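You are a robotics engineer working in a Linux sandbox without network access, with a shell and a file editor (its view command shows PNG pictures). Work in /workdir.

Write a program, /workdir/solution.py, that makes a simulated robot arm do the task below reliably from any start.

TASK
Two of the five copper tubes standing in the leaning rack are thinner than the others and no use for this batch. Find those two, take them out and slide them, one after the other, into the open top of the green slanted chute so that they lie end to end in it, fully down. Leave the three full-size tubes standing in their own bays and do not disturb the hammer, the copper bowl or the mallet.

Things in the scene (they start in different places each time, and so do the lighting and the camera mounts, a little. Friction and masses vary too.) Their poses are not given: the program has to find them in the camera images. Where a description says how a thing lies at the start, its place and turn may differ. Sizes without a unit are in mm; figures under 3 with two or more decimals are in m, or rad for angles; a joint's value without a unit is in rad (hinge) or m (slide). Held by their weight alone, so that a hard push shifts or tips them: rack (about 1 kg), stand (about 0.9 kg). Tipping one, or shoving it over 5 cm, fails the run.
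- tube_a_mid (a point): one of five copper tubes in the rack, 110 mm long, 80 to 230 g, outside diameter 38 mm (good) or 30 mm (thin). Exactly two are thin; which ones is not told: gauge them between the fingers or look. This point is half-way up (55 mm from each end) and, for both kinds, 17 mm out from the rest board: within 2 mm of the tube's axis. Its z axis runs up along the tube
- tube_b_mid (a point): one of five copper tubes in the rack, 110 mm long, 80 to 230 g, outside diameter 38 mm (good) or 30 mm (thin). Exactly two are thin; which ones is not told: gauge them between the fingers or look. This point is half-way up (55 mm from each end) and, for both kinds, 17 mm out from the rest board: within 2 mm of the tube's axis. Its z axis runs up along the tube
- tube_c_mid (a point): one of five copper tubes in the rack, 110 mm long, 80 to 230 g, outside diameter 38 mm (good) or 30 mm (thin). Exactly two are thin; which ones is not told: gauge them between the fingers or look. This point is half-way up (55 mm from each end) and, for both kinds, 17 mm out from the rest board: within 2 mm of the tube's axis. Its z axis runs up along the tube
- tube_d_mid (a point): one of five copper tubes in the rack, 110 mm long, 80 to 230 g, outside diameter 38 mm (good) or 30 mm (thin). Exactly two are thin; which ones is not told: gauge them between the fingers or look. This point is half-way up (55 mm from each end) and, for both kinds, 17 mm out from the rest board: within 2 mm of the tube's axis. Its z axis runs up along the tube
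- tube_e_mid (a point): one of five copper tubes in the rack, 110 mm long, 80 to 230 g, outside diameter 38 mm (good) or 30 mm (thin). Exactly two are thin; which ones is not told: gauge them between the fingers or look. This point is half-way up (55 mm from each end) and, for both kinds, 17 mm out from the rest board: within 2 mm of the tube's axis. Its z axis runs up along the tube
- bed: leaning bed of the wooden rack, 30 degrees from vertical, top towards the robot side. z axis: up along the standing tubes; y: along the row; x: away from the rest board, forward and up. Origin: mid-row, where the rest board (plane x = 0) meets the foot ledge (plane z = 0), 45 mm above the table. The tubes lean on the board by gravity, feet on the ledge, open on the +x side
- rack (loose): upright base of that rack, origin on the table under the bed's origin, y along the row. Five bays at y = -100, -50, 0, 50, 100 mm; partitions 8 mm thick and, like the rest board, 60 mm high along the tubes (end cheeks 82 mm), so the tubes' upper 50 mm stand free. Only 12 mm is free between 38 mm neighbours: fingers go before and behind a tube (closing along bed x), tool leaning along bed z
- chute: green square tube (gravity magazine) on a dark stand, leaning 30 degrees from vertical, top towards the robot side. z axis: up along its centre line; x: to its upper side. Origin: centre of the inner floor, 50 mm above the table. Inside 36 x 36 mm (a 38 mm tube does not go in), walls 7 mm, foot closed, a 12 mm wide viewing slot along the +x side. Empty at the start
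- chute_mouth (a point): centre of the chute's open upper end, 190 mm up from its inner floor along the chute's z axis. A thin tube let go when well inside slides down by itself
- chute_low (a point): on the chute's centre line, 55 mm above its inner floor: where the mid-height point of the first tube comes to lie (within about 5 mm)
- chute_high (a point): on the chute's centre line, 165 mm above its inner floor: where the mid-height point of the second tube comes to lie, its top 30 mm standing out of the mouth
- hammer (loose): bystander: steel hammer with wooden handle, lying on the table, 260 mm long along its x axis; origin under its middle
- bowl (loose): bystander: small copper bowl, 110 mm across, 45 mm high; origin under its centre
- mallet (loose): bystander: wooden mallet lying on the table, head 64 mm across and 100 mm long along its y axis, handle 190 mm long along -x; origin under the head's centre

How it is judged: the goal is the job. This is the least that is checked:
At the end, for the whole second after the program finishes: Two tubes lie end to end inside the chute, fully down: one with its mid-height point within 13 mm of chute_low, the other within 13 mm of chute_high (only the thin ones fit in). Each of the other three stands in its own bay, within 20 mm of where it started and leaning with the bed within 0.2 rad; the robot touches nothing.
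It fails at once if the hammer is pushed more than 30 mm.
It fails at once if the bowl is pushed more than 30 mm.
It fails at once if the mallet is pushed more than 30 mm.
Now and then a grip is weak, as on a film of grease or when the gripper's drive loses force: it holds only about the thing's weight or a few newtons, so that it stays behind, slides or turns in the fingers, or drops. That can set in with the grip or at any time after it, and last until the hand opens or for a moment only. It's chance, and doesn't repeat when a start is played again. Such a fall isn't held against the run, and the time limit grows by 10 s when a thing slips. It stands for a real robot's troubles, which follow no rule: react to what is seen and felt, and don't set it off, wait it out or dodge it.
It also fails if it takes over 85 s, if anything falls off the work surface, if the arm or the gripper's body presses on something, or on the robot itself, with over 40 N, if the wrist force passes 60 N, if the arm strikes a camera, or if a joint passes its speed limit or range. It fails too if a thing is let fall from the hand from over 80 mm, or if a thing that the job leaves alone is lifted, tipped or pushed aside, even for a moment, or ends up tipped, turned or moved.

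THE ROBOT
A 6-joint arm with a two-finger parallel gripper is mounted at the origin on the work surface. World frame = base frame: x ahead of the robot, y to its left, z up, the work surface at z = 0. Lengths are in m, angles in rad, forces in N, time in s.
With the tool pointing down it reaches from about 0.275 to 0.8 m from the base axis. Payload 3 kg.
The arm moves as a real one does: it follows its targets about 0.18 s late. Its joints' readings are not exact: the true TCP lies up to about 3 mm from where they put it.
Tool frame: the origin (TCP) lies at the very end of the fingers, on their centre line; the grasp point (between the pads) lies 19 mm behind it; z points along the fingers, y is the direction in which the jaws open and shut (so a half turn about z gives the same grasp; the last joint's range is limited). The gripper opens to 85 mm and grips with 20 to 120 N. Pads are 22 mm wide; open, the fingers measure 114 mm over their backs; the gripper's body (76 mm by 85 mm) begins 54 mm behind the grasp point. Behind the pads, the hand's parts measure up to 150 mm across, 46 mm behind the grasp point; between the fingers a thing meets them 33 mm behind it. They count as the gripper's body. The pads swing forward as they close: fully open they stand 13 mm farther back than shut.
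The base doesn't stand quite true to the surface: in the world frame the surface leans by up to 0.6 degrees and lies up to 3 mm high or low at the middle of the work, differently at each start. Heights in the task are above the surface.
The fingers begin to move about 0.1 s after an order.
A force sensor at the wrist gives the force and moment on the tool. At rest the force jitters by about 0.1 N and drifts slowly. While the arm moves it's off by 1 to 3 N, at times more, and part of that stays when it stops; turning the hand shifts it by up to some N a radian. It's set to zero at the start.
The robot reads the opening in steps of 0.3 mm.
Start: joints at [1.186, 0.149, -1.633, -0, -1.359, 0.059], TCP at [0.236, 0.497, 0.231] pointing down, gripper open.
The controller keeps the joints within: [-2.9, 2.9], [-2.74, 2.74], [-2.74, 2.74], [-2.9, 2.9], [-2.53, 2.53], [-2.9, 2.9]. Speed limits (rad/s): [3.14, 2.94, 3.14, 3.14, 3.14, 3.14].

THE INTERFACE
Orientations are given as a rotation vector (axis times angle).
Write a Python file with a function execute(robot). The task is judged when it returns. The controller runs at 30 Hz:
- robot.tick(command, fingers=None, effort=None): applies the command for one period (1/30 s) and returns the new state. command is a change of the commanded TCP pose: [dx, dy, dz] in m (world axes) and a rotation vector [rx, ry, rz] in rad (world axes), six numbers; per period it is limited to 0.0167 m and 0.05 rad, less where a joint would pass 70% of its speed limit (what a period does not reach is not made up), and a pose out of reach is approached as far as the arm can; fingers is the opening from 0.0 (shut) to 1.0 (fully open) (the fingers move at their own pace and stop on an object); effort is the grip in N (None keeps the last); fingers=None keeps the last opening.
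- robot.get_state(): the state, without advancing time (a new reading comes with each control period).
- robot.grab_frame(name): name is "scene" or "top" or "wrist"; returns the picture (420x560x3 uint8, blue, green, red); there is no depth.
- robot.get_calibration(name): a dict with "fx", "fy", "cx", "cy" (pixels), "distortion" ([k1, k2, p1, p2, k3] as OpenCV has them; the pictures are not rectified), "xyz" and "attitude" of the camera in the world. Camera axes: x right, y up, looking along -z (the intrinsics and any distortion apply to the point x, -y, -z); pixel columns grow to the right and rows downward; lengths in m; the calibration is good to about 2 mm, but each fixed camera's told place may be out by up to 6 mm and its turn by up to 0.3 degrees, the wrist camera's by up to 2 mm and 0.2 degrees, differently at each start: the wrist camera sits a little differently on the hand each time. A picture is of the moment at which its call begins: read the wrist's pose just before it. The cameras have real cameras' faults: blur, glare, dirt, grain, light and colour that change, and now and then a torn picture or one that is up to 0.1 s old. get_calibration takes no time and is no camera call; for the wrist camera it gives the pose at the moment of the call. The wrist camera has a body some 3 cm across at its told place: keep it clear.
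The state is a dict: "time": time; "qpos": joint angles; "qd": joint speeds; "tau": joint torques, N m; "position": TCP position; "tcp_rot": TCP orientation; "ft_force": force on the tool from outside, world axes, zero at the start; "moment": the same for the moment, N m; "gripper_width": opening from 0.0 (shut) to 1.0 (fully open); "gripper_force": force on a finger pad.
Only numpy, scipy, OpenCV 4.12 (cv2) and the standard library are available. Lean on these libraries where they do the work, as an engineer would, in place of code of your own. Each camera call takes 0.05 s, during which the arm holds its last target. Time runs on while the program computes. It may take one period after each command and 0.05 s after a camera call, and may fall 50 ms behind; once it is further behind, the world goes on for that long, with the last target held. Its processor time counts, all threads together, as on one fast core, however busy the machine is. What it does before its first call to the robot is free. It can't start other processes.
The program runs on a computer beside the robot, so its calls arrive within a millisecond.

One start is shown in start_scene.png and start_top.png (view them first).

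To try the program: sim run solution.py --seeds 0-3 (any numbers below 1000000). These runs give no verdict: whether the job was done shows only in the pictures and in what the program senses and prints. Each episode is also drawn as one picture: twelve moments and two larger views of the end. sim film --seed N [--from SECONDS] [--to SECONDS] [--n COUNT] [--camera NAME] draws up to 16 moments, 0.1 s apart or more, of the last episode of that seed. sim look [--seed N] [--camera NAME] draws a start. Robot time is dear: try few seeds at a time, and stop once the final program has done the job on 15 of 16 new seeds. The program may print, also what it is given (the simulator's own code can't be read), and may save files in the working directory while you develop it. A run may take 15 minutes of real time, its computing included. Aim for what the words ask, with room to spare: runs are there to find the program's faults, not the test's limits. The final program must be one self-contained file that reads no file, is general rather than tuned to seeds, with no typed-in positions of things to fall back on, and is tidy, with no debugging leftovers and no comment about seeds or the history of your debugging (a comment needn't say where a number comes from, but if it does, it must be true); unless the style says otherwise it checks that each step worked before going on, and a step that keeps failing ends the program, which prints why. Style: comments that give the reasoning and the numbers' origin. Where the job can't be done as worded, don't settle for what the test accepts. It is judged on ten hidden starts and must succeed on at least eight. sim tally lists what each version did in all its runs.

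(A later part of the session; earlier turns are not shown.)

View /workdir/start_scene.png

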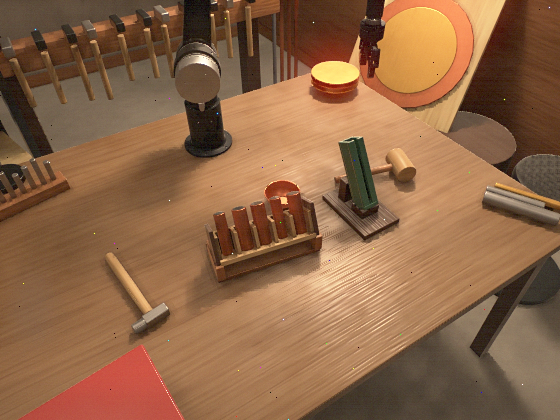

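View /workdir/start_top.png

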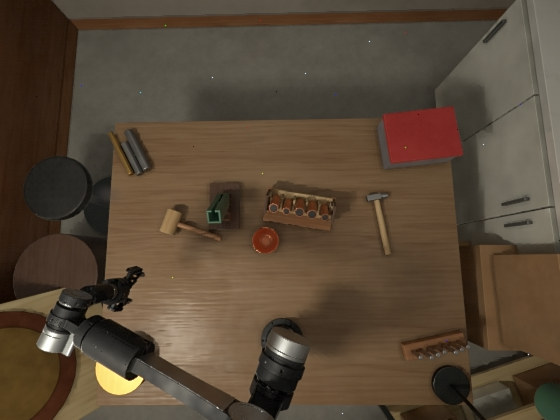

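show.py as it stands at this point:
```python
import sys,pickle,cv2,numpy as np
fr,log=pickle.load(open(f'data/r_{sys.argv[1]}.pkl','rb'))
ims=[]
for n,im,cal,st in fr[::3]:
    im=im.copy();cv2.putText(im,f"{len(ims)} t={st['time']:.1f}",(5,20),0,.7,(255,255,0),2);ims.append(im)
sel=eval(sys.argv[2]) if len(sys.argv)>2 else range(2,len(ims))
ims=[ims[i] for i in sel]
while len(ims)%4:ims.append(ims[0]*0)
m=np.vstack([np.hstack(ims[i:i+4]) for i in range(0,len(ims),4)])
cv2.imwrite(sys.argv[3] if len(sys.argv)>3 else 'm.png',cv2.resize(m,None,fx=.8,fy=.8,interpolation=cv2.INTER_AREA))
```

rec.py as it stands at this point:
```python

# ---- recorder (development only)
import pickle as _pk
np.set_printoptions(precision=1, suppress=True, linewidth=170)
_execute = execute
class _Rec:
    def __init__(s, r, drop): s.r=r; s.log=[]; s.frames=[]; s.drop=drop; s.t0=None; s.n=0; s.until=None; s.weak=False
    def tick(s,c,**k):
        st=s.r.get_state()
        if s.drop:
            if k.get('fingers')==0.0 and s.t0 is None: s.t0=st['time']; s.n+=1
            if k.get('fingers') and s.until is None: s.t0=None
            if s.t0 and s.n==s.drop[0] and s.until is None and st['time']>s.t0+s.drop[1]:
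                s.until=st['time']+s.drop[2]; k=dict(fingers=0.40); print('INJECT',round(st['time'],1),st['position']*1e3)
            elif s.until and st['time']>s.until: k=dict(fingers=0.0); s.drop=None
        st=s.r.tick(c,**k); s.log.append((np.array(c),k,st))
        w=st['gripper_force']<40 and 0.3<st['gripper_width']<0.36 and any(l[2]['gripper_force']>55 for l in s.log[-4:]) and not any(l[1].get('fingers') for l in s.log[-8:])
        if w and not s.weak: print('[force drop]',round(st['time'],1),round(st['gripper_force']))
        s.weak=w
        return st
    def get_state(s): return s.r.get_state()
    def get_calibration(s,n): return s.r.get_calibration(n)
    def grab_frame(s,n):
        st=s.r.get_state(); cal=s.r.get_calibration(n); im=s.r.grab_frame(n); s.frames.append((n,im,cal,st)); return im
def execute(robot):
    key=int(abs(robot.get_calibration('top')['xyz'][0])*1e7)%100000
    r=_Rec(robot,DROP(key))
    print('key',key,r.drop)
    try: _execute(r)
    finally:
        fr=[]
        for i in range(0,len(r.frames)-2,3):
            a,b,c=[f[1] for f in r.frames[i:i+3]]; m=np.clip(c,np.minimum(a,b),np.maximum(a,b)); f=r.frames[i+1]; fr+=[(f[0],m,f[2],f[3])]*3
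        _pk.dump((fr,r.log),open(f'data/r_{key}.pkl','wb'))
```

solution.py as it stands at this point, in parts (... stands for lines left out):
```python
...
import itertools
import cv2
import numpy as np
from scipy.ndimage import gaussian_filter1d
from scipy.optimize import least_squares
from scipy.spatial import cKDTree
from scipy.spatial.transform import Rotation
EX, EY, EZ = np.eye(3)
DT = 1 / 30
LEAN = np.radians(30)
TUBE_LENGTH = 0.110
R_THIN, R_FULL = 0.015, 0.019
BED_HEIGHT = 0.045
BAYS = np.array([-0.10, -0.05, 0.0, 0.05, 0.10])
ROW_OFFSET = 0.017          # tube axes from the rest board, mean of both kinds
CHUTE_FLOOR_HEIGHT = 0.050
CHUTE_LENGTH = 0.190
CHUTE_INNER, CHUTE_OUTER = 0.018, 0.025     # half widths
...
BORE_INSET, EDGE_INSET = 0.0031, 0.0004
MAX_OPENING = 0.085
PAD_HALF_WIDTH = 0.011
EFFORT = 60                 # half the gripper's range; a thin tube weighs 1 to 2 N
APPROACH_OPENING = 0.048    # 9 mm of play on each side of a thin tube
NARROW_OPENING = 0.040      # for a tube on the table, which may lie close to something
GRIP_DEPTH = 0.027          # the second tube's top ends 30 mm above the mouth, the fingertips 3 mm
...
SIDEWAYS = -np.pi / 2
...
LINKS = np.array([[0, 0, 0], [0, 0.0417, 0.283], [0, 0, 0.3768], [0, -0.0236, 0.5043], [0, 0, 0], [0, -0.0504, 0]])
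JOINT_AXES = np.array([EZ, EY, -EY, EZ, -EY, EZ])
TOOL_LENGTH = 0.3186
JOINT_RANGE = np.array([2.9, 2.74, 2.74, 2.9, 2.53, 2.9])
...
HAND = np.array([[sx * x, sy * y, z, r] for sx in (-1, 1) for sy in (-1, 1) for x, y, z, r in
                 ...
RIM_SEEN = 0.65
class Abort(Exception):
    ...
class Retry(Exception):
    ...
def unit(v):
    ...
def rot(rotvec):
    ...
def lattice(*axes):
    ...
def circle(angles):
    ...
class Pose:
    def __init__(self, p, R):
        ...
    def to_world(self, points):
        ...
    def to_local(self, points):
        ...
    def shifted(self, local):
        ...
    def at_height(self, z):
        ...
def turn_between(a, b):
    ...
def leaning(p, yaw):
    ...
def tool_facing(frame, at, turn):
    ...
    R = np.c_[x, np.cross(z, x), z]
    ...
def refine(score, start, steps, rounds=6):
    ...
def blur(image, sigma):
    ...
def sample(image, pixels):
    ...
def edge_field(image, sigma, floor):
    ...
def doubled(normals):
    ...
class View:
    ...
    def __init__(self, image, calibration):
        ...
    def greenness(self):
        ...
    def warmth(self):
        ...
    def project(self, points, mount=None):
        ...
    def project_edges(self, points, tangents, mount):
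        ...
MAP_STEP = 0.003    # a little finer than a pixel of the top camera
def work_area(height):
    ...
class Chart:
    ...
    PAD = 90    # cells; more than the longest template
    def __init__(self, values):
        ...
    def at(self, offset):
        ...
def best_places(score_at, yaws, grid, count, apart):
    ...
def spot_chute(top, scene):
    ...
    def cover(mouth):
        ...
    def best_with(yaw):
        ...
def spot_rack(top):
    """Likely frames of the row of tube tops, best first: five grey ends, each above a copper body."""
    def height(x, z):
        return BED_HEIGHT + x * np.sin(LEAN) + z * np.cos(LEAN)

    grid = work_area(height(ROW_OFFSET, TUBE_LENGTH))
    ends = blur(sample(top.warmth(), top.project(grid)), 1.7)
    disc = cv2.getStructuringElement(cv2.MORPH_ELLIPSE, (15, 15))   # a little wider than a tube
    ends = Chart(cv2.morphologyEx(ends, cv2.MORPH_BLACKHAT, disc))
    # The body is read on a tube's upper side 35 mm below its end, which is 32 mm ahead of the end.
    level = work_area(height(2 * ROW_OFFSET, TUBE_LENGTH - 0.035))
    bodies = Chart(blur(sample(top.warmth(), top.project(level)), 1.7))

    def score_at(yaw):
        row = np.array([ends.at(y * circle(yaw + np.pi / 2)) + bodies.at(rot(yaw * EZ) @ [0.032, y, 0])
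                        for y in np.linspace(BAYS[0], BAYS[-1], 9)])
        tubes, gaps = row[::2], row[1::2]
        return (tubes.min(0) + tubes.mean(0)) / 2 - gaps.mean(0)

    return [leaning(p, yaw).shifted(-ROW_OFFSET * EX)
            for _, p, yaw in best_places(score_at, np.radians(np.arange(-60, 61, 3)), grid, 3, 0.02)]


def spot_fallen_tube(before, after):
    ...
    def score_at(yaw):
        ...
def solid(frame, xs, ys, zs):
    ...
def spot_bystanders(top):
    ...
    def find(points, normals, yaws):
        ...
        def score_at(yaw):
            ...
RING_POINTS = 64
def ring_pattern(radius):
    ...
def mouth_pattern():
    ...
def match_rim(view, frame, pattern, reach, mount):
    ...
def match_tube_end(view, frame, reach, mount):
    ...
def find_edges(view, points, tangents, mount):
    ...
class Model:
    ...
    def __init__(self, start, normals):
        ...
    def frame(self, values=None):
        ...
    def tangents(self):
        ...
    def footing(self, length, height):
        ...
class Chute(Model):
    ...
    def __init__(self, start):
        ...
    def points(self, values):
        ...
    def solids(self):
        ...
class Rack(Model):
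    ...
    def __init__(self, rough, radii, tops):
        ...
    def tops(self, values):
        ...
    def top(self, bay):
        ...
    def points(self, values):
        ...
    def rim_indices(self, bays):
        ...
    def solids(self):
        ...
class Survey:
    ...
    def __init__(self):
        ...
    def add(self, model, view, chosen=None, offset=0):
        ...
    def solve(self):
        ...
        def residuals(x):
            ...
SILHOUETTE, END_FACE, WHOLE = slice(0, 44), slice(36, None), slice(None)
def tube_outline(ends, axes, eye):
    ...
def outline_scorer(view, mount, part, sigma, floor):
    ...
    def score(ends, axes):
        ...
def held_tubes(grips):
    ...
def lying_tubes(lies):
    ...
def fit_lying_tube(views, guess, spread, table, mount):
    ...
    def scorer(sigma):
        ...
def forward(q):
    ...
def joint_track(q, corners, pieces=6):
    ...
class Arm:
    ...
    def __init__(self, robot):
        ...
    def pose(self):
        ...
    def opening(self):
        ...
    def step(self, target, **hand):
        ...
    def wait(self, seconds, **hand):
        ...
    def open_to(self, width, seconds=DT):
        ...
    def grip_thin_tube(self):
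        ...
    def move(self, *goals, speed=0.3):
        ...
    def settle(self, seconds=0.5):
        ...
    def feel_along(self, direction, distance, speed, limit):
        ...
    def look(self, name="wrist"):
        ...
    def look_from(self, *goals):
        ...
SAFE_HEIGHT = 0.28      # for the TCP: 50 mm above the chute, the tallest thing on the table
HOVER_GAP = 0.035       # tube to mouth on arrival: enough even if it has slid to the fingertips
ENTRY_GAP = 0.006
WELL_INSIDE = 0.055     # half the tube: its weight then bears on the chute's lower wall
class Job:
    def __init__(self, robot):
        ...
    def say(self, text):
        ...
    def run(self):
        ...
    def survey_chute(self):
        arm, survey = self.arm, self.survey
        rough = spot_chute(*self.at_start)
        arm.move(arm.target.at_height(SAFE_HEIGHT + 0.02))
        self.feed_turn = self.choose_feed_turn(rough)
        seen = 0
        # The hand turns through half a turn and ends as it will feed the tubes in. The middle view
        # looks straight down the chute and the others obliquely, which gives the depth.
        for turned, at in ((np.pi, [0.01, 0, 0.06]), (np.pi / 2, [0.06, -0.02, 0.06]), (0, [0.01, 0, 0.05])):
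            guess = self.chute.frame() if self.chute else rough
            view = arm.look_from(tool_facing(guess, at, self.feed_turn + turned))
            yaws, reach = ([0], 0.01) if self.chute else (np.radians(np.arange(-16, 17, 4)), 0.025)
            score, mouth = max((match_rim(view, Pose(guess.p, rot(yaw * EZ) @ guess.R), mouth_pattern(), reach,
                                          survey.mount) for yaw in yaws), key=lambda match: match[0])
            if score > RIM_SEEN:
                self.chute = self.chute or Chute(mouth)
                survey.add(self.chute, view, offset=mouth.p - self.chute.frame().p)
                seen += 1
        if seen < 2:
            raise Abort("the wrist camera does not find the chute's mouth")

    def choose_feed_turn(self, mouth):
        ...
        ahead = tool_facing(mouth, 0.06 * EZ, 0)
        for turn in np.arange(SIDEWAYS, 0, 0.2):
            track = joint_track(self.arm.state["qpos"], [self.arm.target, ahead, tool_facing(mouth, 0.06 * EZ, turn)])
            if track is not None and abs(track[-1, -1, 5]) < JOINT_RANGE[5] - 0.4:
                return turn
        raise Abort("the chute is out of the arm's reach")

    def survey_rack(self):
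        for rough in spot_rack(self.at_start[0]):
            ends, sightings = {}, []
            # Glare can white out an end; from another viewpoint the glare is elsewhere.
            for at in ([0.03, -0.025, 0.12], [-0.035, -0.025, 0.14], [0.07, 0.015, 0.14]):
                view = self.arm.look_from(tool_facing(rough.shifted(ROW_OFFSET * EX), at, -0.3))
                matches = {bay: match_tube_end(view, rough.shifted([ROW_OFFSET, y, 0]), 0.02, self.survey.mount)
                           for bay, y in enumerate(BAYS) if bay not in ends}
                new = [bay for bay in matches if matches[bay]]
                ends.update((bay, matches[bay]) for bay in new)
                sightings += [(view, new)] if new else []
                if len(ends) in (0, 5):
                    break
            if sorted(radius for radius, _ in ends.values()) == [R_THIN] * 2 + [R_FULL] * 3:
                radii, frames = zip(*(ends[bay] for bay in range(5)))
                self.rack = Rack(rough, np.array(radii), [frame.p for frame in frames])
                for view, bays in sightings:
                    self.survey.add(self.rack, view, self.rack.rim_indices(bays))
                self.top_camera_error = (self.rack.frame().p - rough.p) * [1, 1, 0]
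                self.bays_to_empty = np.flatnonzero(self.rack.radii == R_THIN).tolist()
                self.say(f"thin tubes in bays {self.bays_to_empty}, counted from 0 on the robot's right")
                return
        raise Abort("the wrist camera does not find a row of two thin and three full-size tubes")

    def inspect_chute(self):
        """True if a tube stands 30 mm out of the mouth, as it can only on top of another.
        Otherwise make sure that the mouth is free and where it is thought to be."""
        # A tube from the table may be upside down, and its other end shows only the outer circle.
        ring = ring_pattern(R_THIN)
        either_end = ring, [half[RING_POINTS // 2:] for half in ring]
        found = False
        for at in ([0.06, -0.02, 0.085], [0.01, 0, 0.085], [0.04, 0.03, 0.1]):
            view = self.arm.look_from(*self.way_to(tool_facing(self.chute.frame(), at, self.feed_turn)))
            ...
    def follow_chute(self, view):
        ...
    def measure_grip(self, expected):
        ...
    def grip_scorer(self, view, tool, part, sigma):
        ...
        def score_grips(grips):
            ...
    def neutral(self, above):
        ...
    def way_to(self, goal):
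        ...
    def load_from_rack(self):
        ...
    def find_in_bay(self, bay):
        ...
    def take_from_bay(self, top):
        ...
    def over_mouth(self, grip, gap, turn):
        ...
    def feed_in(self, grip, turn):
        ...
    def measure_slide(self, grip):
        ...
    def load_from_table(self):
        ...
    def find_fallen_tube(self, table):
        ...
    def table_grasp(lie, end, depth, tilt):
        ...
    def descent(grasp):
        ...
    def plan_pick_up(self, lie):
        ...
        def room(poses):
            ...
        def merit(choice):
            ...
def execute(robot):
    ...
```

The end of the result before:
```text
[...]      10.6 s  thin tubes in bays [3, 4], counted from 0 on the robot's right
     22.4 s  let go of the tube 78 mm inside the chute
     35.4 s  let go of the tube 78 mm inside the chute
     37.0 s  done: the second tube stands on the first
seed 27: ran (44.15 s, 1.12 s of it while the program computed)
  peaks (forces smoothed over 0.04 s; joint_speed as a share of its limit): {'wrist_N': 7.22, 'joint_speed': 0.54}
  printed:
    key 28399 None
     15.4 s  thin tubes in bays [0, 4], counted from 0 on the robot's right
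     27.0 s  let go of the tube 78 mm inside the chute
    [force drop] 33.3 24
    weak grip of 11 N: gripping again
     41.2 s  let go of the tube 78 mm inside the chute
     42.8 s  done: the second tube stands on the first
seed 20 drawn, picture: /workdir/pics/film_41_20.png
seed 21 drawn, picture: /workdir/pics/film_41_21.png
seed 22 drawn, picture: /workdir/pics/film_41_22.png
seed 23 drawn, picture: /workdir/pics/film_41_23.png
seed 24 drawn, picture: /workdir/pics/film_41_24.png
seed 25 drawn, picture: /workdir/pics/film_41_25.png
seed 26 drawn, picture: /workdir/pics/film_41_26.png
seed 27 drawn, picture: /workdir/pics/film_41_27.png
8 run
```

```bash
cd /workdir; python3 show.py 28399 "[0,4,5,6,7,8,9,10]"; python3 - <<'E'
from solution import *
import pickle
fr,log=pickle.load(open('data/r_28399.pkl','rb'));V=[View(f[1],f[2]) for f in fr[::3]]
R=spot_rack(V[0]);print([r.p.round(3) for r in R])
for v in V[5:8]:
  print([[round(match_rim(v,R[0].shifted([.017,y,0]),ring_pattern(r),.02,None)[0],2) for r in(.015,.019)] for y in BAYS])
E
```

View /workdir/m.png

View /workdir/pics/film_41_27.png

```text
[array([ 0.598, -0.212,  0.14 ]), array([ 0.583, -0.26 ,  0.14 ]), array([ 0.616, -0.233,  0.14 ])]
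[[0.9, 0.32], [0.46, 0.58], [0.46, 0.59], [0.43, 0.69], [0.89, 0.32]]
[[0.84, 0.35], [0.43, 0.37], [0.44, 0.37], [0.46, 0.4], [0.89, 0.29]]
[[0.89, 0.3], [0.48, 0.86], [0.47, 0.87], [0.46, 0.91], [0.87, 0.34]]
```

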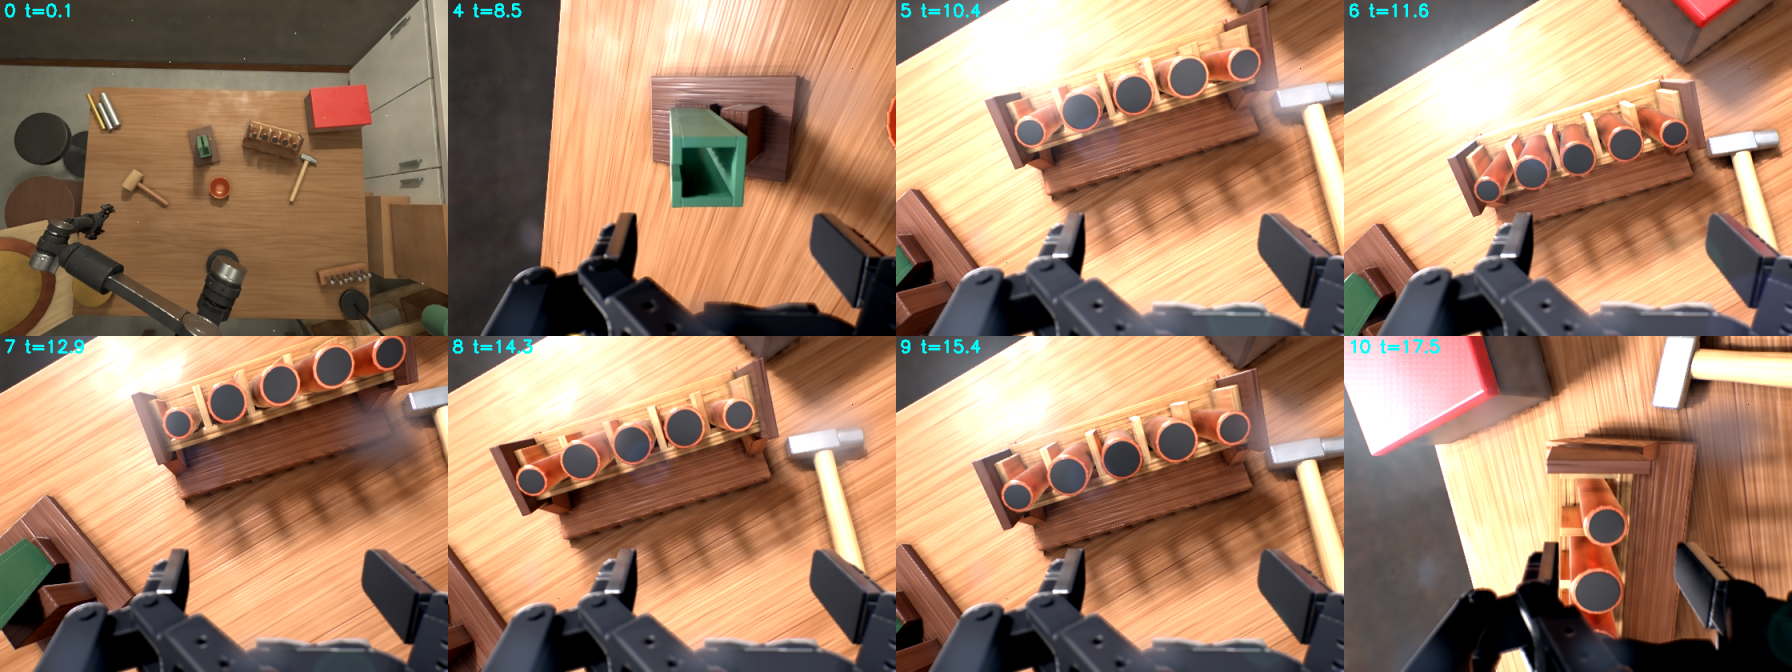

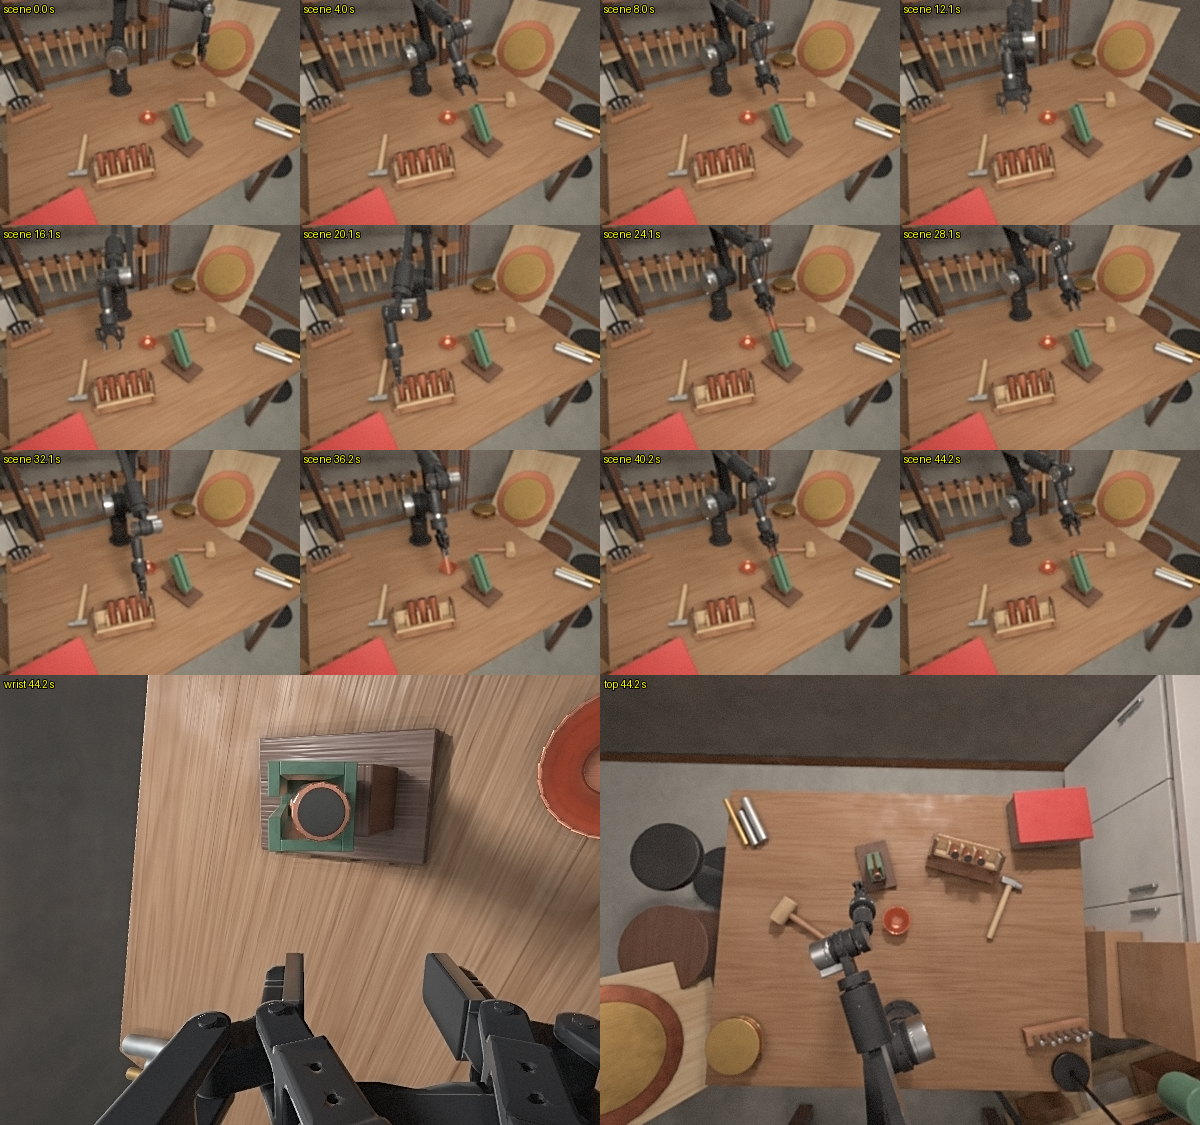

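```bash
cd /workdir; cat > t14.py <<'E'
from solution import *
import pickle,glob
np.set_printoptions(precision=0,suppress=True,linewidth=160)
y=lambda f:np.degrees(np.arctan2(f.R[1,0],f.R[0,0]))
for k in sorted(glob.glob('data/r_*')):
    fr,log=pickle.load(open(k,'rb'));V=[View(f[1],f[2]) for f in fr[1:30:3]]
    R=spot_rack(V[0]);best=None
    for v in V[5:7]:
      for dx in (0,-.02,.02):
        e=[match_tube_end(v,R[0].shifted([.017+dx,b,0]),.022,None) for b in BAYS]
        if all(e):best=Rack(R[0],np.array([x[0] for x in e]),[x[1].p for x in e]).frame();break
      if best:break
    c=spot_chute(V[0],V[1]);sc,m=max((match_rim(V[2],Pose(c.p,rot(a*EZ)@c.R),mouth_pattern(),.025,None) for a in np.radians(np.arange(-16,17,4))),key=lambda m:m[0])
    print(k,best and (best.p*1e3,round(y(best))),best and [(best.to_local(r.p)[:2]*1e3,round(y(r)-y(best))) for r in R],'| chute',m.p[:2]*1e3,round(y(m)),m.to_local(c.p)[:2]*1e3,round(y(c)-y(m)),round(sc,2))
E
python3 t14.py | sed 's/array//g'
```

```text
data/r_13307.pkl (([ 490., -134.,  141.]), -5) [(([-1., -1.]), 5), (([-27., -30.]), 2), (([ -2., -50.]), 5)] | chute [458. 245.] 8 [ 0. -3.] 4 0.96
data/r_15234.pkl (([493., -36., 144.]), 3) [(([-7.,  8.]), 3), (([-32.,  31.]), 0), (([-32., -21.]), 3)] | chute [482. 311.] 16 [-0.  1.] -4 0.97
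data/r_16910.pkl (([448.,   8., 142.]), -19) [(([-4.,  0.]), 4), (([-31., -22.]), 1), (([-34.,  27.]), 1)] | chute [483. 357.] 0 [ 3. -5.] 0 0.97
data/r_27912.pkl (([ 530., -224.,  143.]), -16) [(([-6.,  4.]), 1), (([-28., -28.]), 1), (([-29.,  21.]), 1)] | chute [477. 112.] 16 [-4. -1.] -4 0.97
data/r_28399.pkl (([ 609., -234.,  150.]), -15) [(([-19.,  18.]), 0), (([-21., -32.]), 0), (([0., 3.]), 0)] | chute [557.  94.] 14 [ 0. -1.] 4 0.92
data/r_31551.pkl (([455., -34., 143.]), -14) [(([-7., -9.]), -1), (([-33., -36.]), 2), (([-34.,  17.]), 2)] | chute [415. 325.] 4 [-15.  14.] -4 0.95
data/r_32339.pkl (([ 559., -138.,  141.]), 1) [(([-1., -1.]), 2), (([-29., -96.]), -37), (([ -5., -45.]), -4)] | chute [548. 174.] 16 [ 3. -3.] -4 0.93
data/r_3464.pkl (([ 517., -227.,  144.]), -4) [(([-8.,  5.]), 4), (([-30., -29.]), 1), (([-27.,  19.]), 1)] | chute [544. 147.] 22 [2. 5.] -4 0.97
data/r_35682.pkl (([ 421., -210.,  144.]), -23) [(([-7.,  0.]), 2), (([ 232., -186.]), 65), (([316.,   1.]), 38)] | chute [441. 107.] 16 [-3. -2.] -4 0.94
data/r_38880.pkl (([590., -92., 140.]), -18) [(([ 0., -3.]), 3), (([-27.,  26.]), -3), (([-25., -31.]), 3)] | chute [574. 143.] 12 [-1.  4.] 0 0.97
data/r_42974.pkl (([510., -74., 138.]), -16) [(([4., 4.]), 1), (([-20., -19.]), -2), (([-20.,  34.]), 1)] | chute [491. 263.] 16 [ 1. -6.] 8 0.94
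data/r_49674.pkl (([ 615., -142.,  141.]), -21) [(([-2.,  6.]), 0), (([-23.,  29.]), 0), (([-23., -22.]), 0)] | chute [585. 176.] 4 [-1.  4.] -4 0.98
data/r_56400.pkl (([ 555., -221.,  144.]), -9) [(([-8.,  9.]), 0), (([-30., -21.]), -3), (([-32.,  26.]), 0)] | chute [546. 167.] -2 [-2.  5.] -4 0.93
data/r_63149.pkl (([ 534., -113.,  141.]), -8) [(([-2., -5.]), -1), (([-24., -33.]), -1), (([-23.,  16.]), -1)] | chute [545. 225.] 18 [-8.  1.] 0 0.98
data/r_65982.pkl (([ 523., -101.,  141.]), -2) [(([-1., -5.]), 5), (([-23., -31.]), -1), (([27., 27.]), 2)] | chute [500. 200.] -2 [ 7. -1.] -4 0.97
data/r_67676.pkl (([ 549., -211.,  142.]), -23) [(([-4.,  2.]), 2), (([-25., -31.]), 2), (([-27.,  20.]), 2)] | chute [549.  63.] 18 [2. 2.] 0 0.98
data/r_68381.pkl (([ 479., -218.,  146.]), -14) [(([-11.,   9.]), 2), (([-31., -23.]), -1), (([-33.,  25.]), 2)] | chute [449. 130.] 18 [-2.  6.] 0 0.95
data/r_68636.pkl (([ 526., -269.,  144.]), 1) [(([-8., 10.]), 2), (([-24., -29.]), 2), (([-26.,  26.]), -1)] | chute [518.  91.] 16 [-4.  9.] -4 0.98
data/r_74284.pkl None None | chute [532. 236.] 6 [ 3. 10.] 0 0.98
data/r_7797.pkl (([ 519., -104.,  137.]), -1) [(([7., 3.]), -2), (([-20.,  26.]), -2), (([-19., -27.]), -2)] | chute [516. 297.] 22 [-0. -7.] 8 0.95
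data/r_86193.pkl (([510., -88., 142.]), -13) [(([-3.,  0.]), 1), (([ 27., -26.]), 1), (([27., 27.]), 1)] | chute [472. 214.] 18 [-4.  2.] 0 0.96
data/r_91919.pkl (([ 562., -215.,  144.]), -14) [(([-7., -1.]), 5), (([-30., -31.]), 2), (([-30.,  19.]), 2)] | chute [550. 186.] 12 [-1. -5.] 0 0.98
data/r_93995.pkl (([459., -82., 138.]), 2) [(([4., 1.]), 1), (([  8., -48.]), 4), (([  12., -100.]), 7)] | chute [445. 269.] 6 [-1.  4.] 0 0.9
data/r_94083.pkl (([ 492., -125.,  142.]), -21) [(([-4., -3.]), 0), (([14.,  2.]), -3), (([-26.,  32.]), 48)] | chute [463. 243.] 0 [-2. -1.] 0 0.93
data/r_9663.pkl None None | chute [462. 307.] 12 [-7. -1.] 0 0.97
```

```bash
cd /workdir; python3 - <<'E'
s=open('/workdir/solution.py').read()
def rep(a,b):
    global s
    assert s.count(a)==1,(s.count(a),a)
    s=s.replace(a,b)
a=s.index("    def survey_rack");b=s.index("            if sorted(radius for")
s=s[:a]+'''    def survey_rack(self):
        def look_at(rough, at):
            return self.arm.look_from(tool_facing(rough.shifted(ROW_OFFSET * EX), at, -0.3))

        def ends_in(view, rough, bays):
            matches = {bay: match_tube_end(view, rough.shifted([ROW_OFFSET, BAYS[bay], 0]), 0.02, self.survey.mount)
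                       for bay in bays}
            return {bay: match for bay, match in matches.items() if match}

        # The top camera may take the partitions for tubes, so the wrist camera picks among its guesses.
        guesses = spot_rack(self.at_start[0])
        for _ in range(3):
            view, tried = look_at(guesses[0], [0.03, -0.025, 0.12]), []
            for guess in guesses:
                tried.append((guess, ends_in(view, guess, range(5))))
                if len(tried[-1][1]) == 5:
                    break
            rough, ends = max(tried, key=lambda attempt: len(attempt[1]))
            guesses.remove(rough)
            sightings = [(view, list(ends))]
            # Glare can white out an end; from another viewpoint the glare is elsewhere.
            for at in ([-0.035, -0.025, 0.14], [0.05, 0.01, 0.14]):
                if 0 < len(ends) < 5:
                    view = look_at(rough, at)
                    more = ends_in(view, rough, set(range(5)) - set(ends))
                    ends.update(more)
                    sightings += [(view, list(more))] if more else []
'''+s[b:]
rep("np.radians(np.arange(-60, 61, 3)), grid, 3, 0.02)","np.radians(np.arange(-60, 61, 3)), grid, 6, 0.02)")
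rep("(np.radians(np.arange(-16, 17, 4)), 0.025)","(np.radians(np.arange(-16, 17, 4)), 0.035)")
open('/workdir/solution.py','w').write(s)
E
cat > inj.py <<'E'
def DROP(key):
    g=np.random.default_rng(key+1); n=int(g.integers(1,3)); t=round(g.uniform(1.5,3.4),2)
    return (n,t,0.35) if key%2 else (n,t,0.01)
E
sed -i 's/k=dict(fingers=0.40)/k=dict(fingers=0.40 if s.drop[2]>.1 else 0.365)/' rec.py
cat solution.py rec.py inj.py > dev.py; sim run dev.py --seeds 27-34
```

```text
seed 27: ran (85.48 s, 6.81 s of it while the program computed)
  peaks (forces smoothed over 0.04 s; joint_speed as a share of its limit): {'wrist_N': 8.42, 'joint_speed': 0.54}
  printed:
    key 28399 (1, 2.84, 0.35)
     10.8 s  thin tubes in bays [0, 4], counted from 0 on the robot's right
    INJECT 18.9 [516.  -63.2 321.6]
     19.7 s  the tube has slipped out of the fingers
     33.3 s  let go of the tube 78 mm inside the chute
     35.9 s  the chute's mouth has shifted by 1 mm
    lie 0.49 [484.   83.8  17.7  45.7   0. ] 2.655724787625387
     41.5 s  found the fallen tube at x 0.48, y 0.08
    room [5, 3, 3, -5, -5, -5, -9, -10, -24, -26, -28, -28, -29, -35, -35, -41]
    plan (1, 0.036, np.float64(0.2617993877991494)) 0 False
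    lie2 0.47 [488.3  86.9  24.1  44.    0. ]
     54.7 s  the tube has caught 3 mm past the mouth
     58.7 s  the tube has caught 4 mm past the mouth
     62.5 s  the tube has caught 5 mm past the mouth
     66.4 s  the tube has caught 5 mm past the mouth
     70.3 s  the tube has caught 5 mm past the mouth
     74.1 s  the tube has caught 5 mm past the mouth
     80.6 s  let go of the tube 59 mm inside the chute
     84.0 s  done: the second tube stands on the first
seed 28: ran (43.48 s, 2.96 s of it while the program computed)
  peaks (forces smoothed over 0.04 s; joint_speed as a share of its limit): {'wrist_N': 8.34, 'joint_speed': 0.56}
  printed:
    key 62445 (1, 3.37, 0.35)
      9.5 s  thin tubes in bays [3, 4], counted from 0 on the robot's right
    INJECT 17.3 [405.3 267.3 323.1]
     17.9 s  the tube has slipped out of the fingers
     31.5 s  let go of the tube 78 mm inside the chute
    lie 0.26 [401.9 266.4  19.2  75.3   0. ] 4.214707423965722
    lie 0.43 [571.8  60.7  19.2  67.9   0. ] 4.214707423965722
     41.4 s  found the fallen tube at x 0.57, y 0.06
    room [-13, -26, -29, -43, -51, -52, -52, -52, -52, -53, -53, -53, -53, -53, -53, -53]
    stopped: the fallen tube lies where the hand cannot take it without touching something else
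seed 29: ran (45.75 s, 2.2 s of it while the program computed)
  peaks (forces smoothed over 0.04 s; joint_speed as a share of its limit): {'wrist_N': 8.65, 'joint_speed': 0.57}
  printed:
    key 71141 (2, 1.7, 0.35)
     10.4 s  thin tubes in bays [1, 4], counted from 0 on the robot's right
    [force drop] 16.5 16
     22.6 s  let go of the tube 78 mm inside the chute
    INJECT 29.9 [446.2 -33.2 197.6]
     30.5 s  the tube has slipped out of the fingers
     35.9 s  bay 4 is empty
    lie 0.38 [452.7 -22.4  17.6 177.2   0. ] 2.5910687483792287
    lie 0.21 [350.2  13.6  17.6 147.5   0. ] 2.5910687483792287
    lie 0.38 [ 392.5 -220.8   17.4   79.4    0. ] 2.5910687483792287
    stopped: a thin tube is missing: it is not seen in its bay, in the chute or in reach on the table
seed 30: ran (81.34 s, 4.89 s of it while the program computed)
  peaks (forces smoothed over 0.04 s; joint_speed as a share of its limit): {'wrist_N': 11.39, 'joint_speed': 0.6}
  printed:
    key 75851 (1, 1.8, 0.35)
     11.0 s  thin tubes in bays [0, 1], counted from 0 on the robot's right
    INJECT 17.2 [ 522.2 -263.3  171.2]
     17.8 s  the tube has slipped out of the fingers
     24.9 s  bay 0 is empty
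     35.6 s  let go of the tube 78 mm inside the chute
    lie 0.79 [ 366.4 -237.5   14.6  173.4    0. ] -0.35113258882282783
     44.4 s  found the fallen tube at x 0.37, y -0.24
    room [12, 12, 12, 12, 12, 12, 12, 12, 12, 12, 12, 12, -13, -25, -52, -53]
    plan (-1, 0.022, np.float64(0.7853981633974483)) 0 False
    lie2 0.61 [ 365.9 -237.    13.6  173.7    0. ]
     58.7 s  the tube has caught -4 mm past the mouth
     59.9 s  the chute's mouth has shifted by 2 mm
     62.3 s  the tube has caught -4 mm past the mouth
     63.5 s  the chute's mouth has shifted by 1 mm
     65.8 s  the tube has caught -5 mm past the mouth
     69.1 s  the tube has caught -4 mm past the mouth
     70.3 s  the chute's mouth has shifted by 2 mm
     72.1 s  the tube has caught -5 mm past the mouth
     75.1 s  the tube has caught -4 mm past the mouth
     76.3 s  the chute's mouth has shifted by 3 mm
     78.7 s  the tube has caught -5 mm past the mouth
    stopped: the tube does not go into the chute
seed 31: ran (39.12 s, 1.55 s of it while the program computed)
  peaks (forces smoothed over 0.04 s; joint_speed as a share of its limit): {'wrist_N': 7.75, 'joint_speed': 0.5}
  printed:
    key 4468 (1, 2.36, 0.01)
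     10.3 s  thin tubes in bays [0, 2], counted from 0 on the robot's right
    INJECT 17.1 [ 440.8 -102.8  294.2]
     22.6 s  let go of the tube 77 mm inside the chute
     36.2 s  let go of the tube 78 mm inside the chute
     37.7 s  done: the second tube stands on the first
seed 32: ran (37.72 s, 1.38 s of it while the program computed)
  peaks (forces smoothed over 0.04 s; joint_speed as a share of its limit): {'wrist_N': 10.59, 'joint_speed': 0.53}
  printed:
    key 7350 (1, 1.83, 0.01)
     10.3 s  thin tubes in bays [2, 4], counted from 0 on the robot's right
    INJECT 16.6 [ 492.7 -127.4  167.6]
     22.1 s  let go of the tube 78 mm inside the chute
     34.8 s  let go of the tube 78 mm inside the chute
     36.3 s  done: the second tube stands on the first
seed 33: ran (79.2 s, 7.2 s of it while the program computed)
  peaks (forces smoothed over 0.04 s; joint_speed as a share of its limit): {'wrist_N': 16.16, 'joint_speed': 0.56}
  printed:
    key 17729 (1, 3.14, 0.35)
     10.7 s  thin tubes in bays [2, 3], counted from 0 on the robot's right
    INJECT 18.3 [428.9  62.9 323.1]
     18.9 s  the tube has slipped out of the fingers
     21.0 s  the chute's mouth has shifted by 40 mm
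     33.0 s  let go of the tube 78 mm inside the chute
    lie 0.7 [416.4  56.8  15.3  10.5   0. ] 0.26731008206932333
     41.1 s  found the fallen tube at x 0.42, y 0.06
    room [12, 12, 12, 12, 12, 12, 8, 4, -21, -35, -35, -48, -52, -52, -53, -53]
    plan (1, 0.022, np.float64(0.2617993877991494)) 0 False
    lie2 0.57 [416.9  57.2  18.   11.4   0. ]
     53.5 s  the tube has caught 0 mm past the mouth
     57.3 s  the tube has caught 1 mm past the mouth
     61.0 s  the tube has caught -0 mm past the mouth
     64.7 s  the tube has caught 1 mm past the mouth
     68.5 s  the tube has caught 2 mm past the mouth
     72.3 s  the tube has caught 2 mm past the mouth
     76.0 s  the tube has caught 0 mm past the mouth
    stopped: the tube does not go into the chute
seed 34: ran (38.82 s, 1.08 s of it while the program computed)
  peaks (forces smoothed over 0.04 s; joint_speed as a share of its limit): {'wrist_N': 13.21, 'joint_speed': 0.51}
  printed:
    key 56056 (2, 3.1, 0.01)
     10.7 s  thin tubes in bays [0, 1], counted from 0 on the robot's right
     22.5 s  let go of the tube 79 mm inside the chute
    INJECT 31.7 [526.8  93.9 318.3]
     35.9 s  let go of the tube 78 mm inside the chute
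     37.4 s  done: the second tube stands on the first
seed 27 drawn, picture: /workdir/pics/film_49_27.png
seed 28 drawn, picture: /workdir/pics/film_49_28.png
seed 29 drawn, picture: /workdir/pics/film_49_29.png
seed 30 drawn, picture: /workdir/pics/film_49_30.png
seed 31 drawn, picture: /workdir/pics/film_49_31.png
seed 32 drawn, picture: /workdir/pics/film_49_32.png
seed 33 drawn, picture: /workdir/pics/film_49_33.png
seed 34 drawn, picture: /workdir/pics/film_49_34.png
8 run
```

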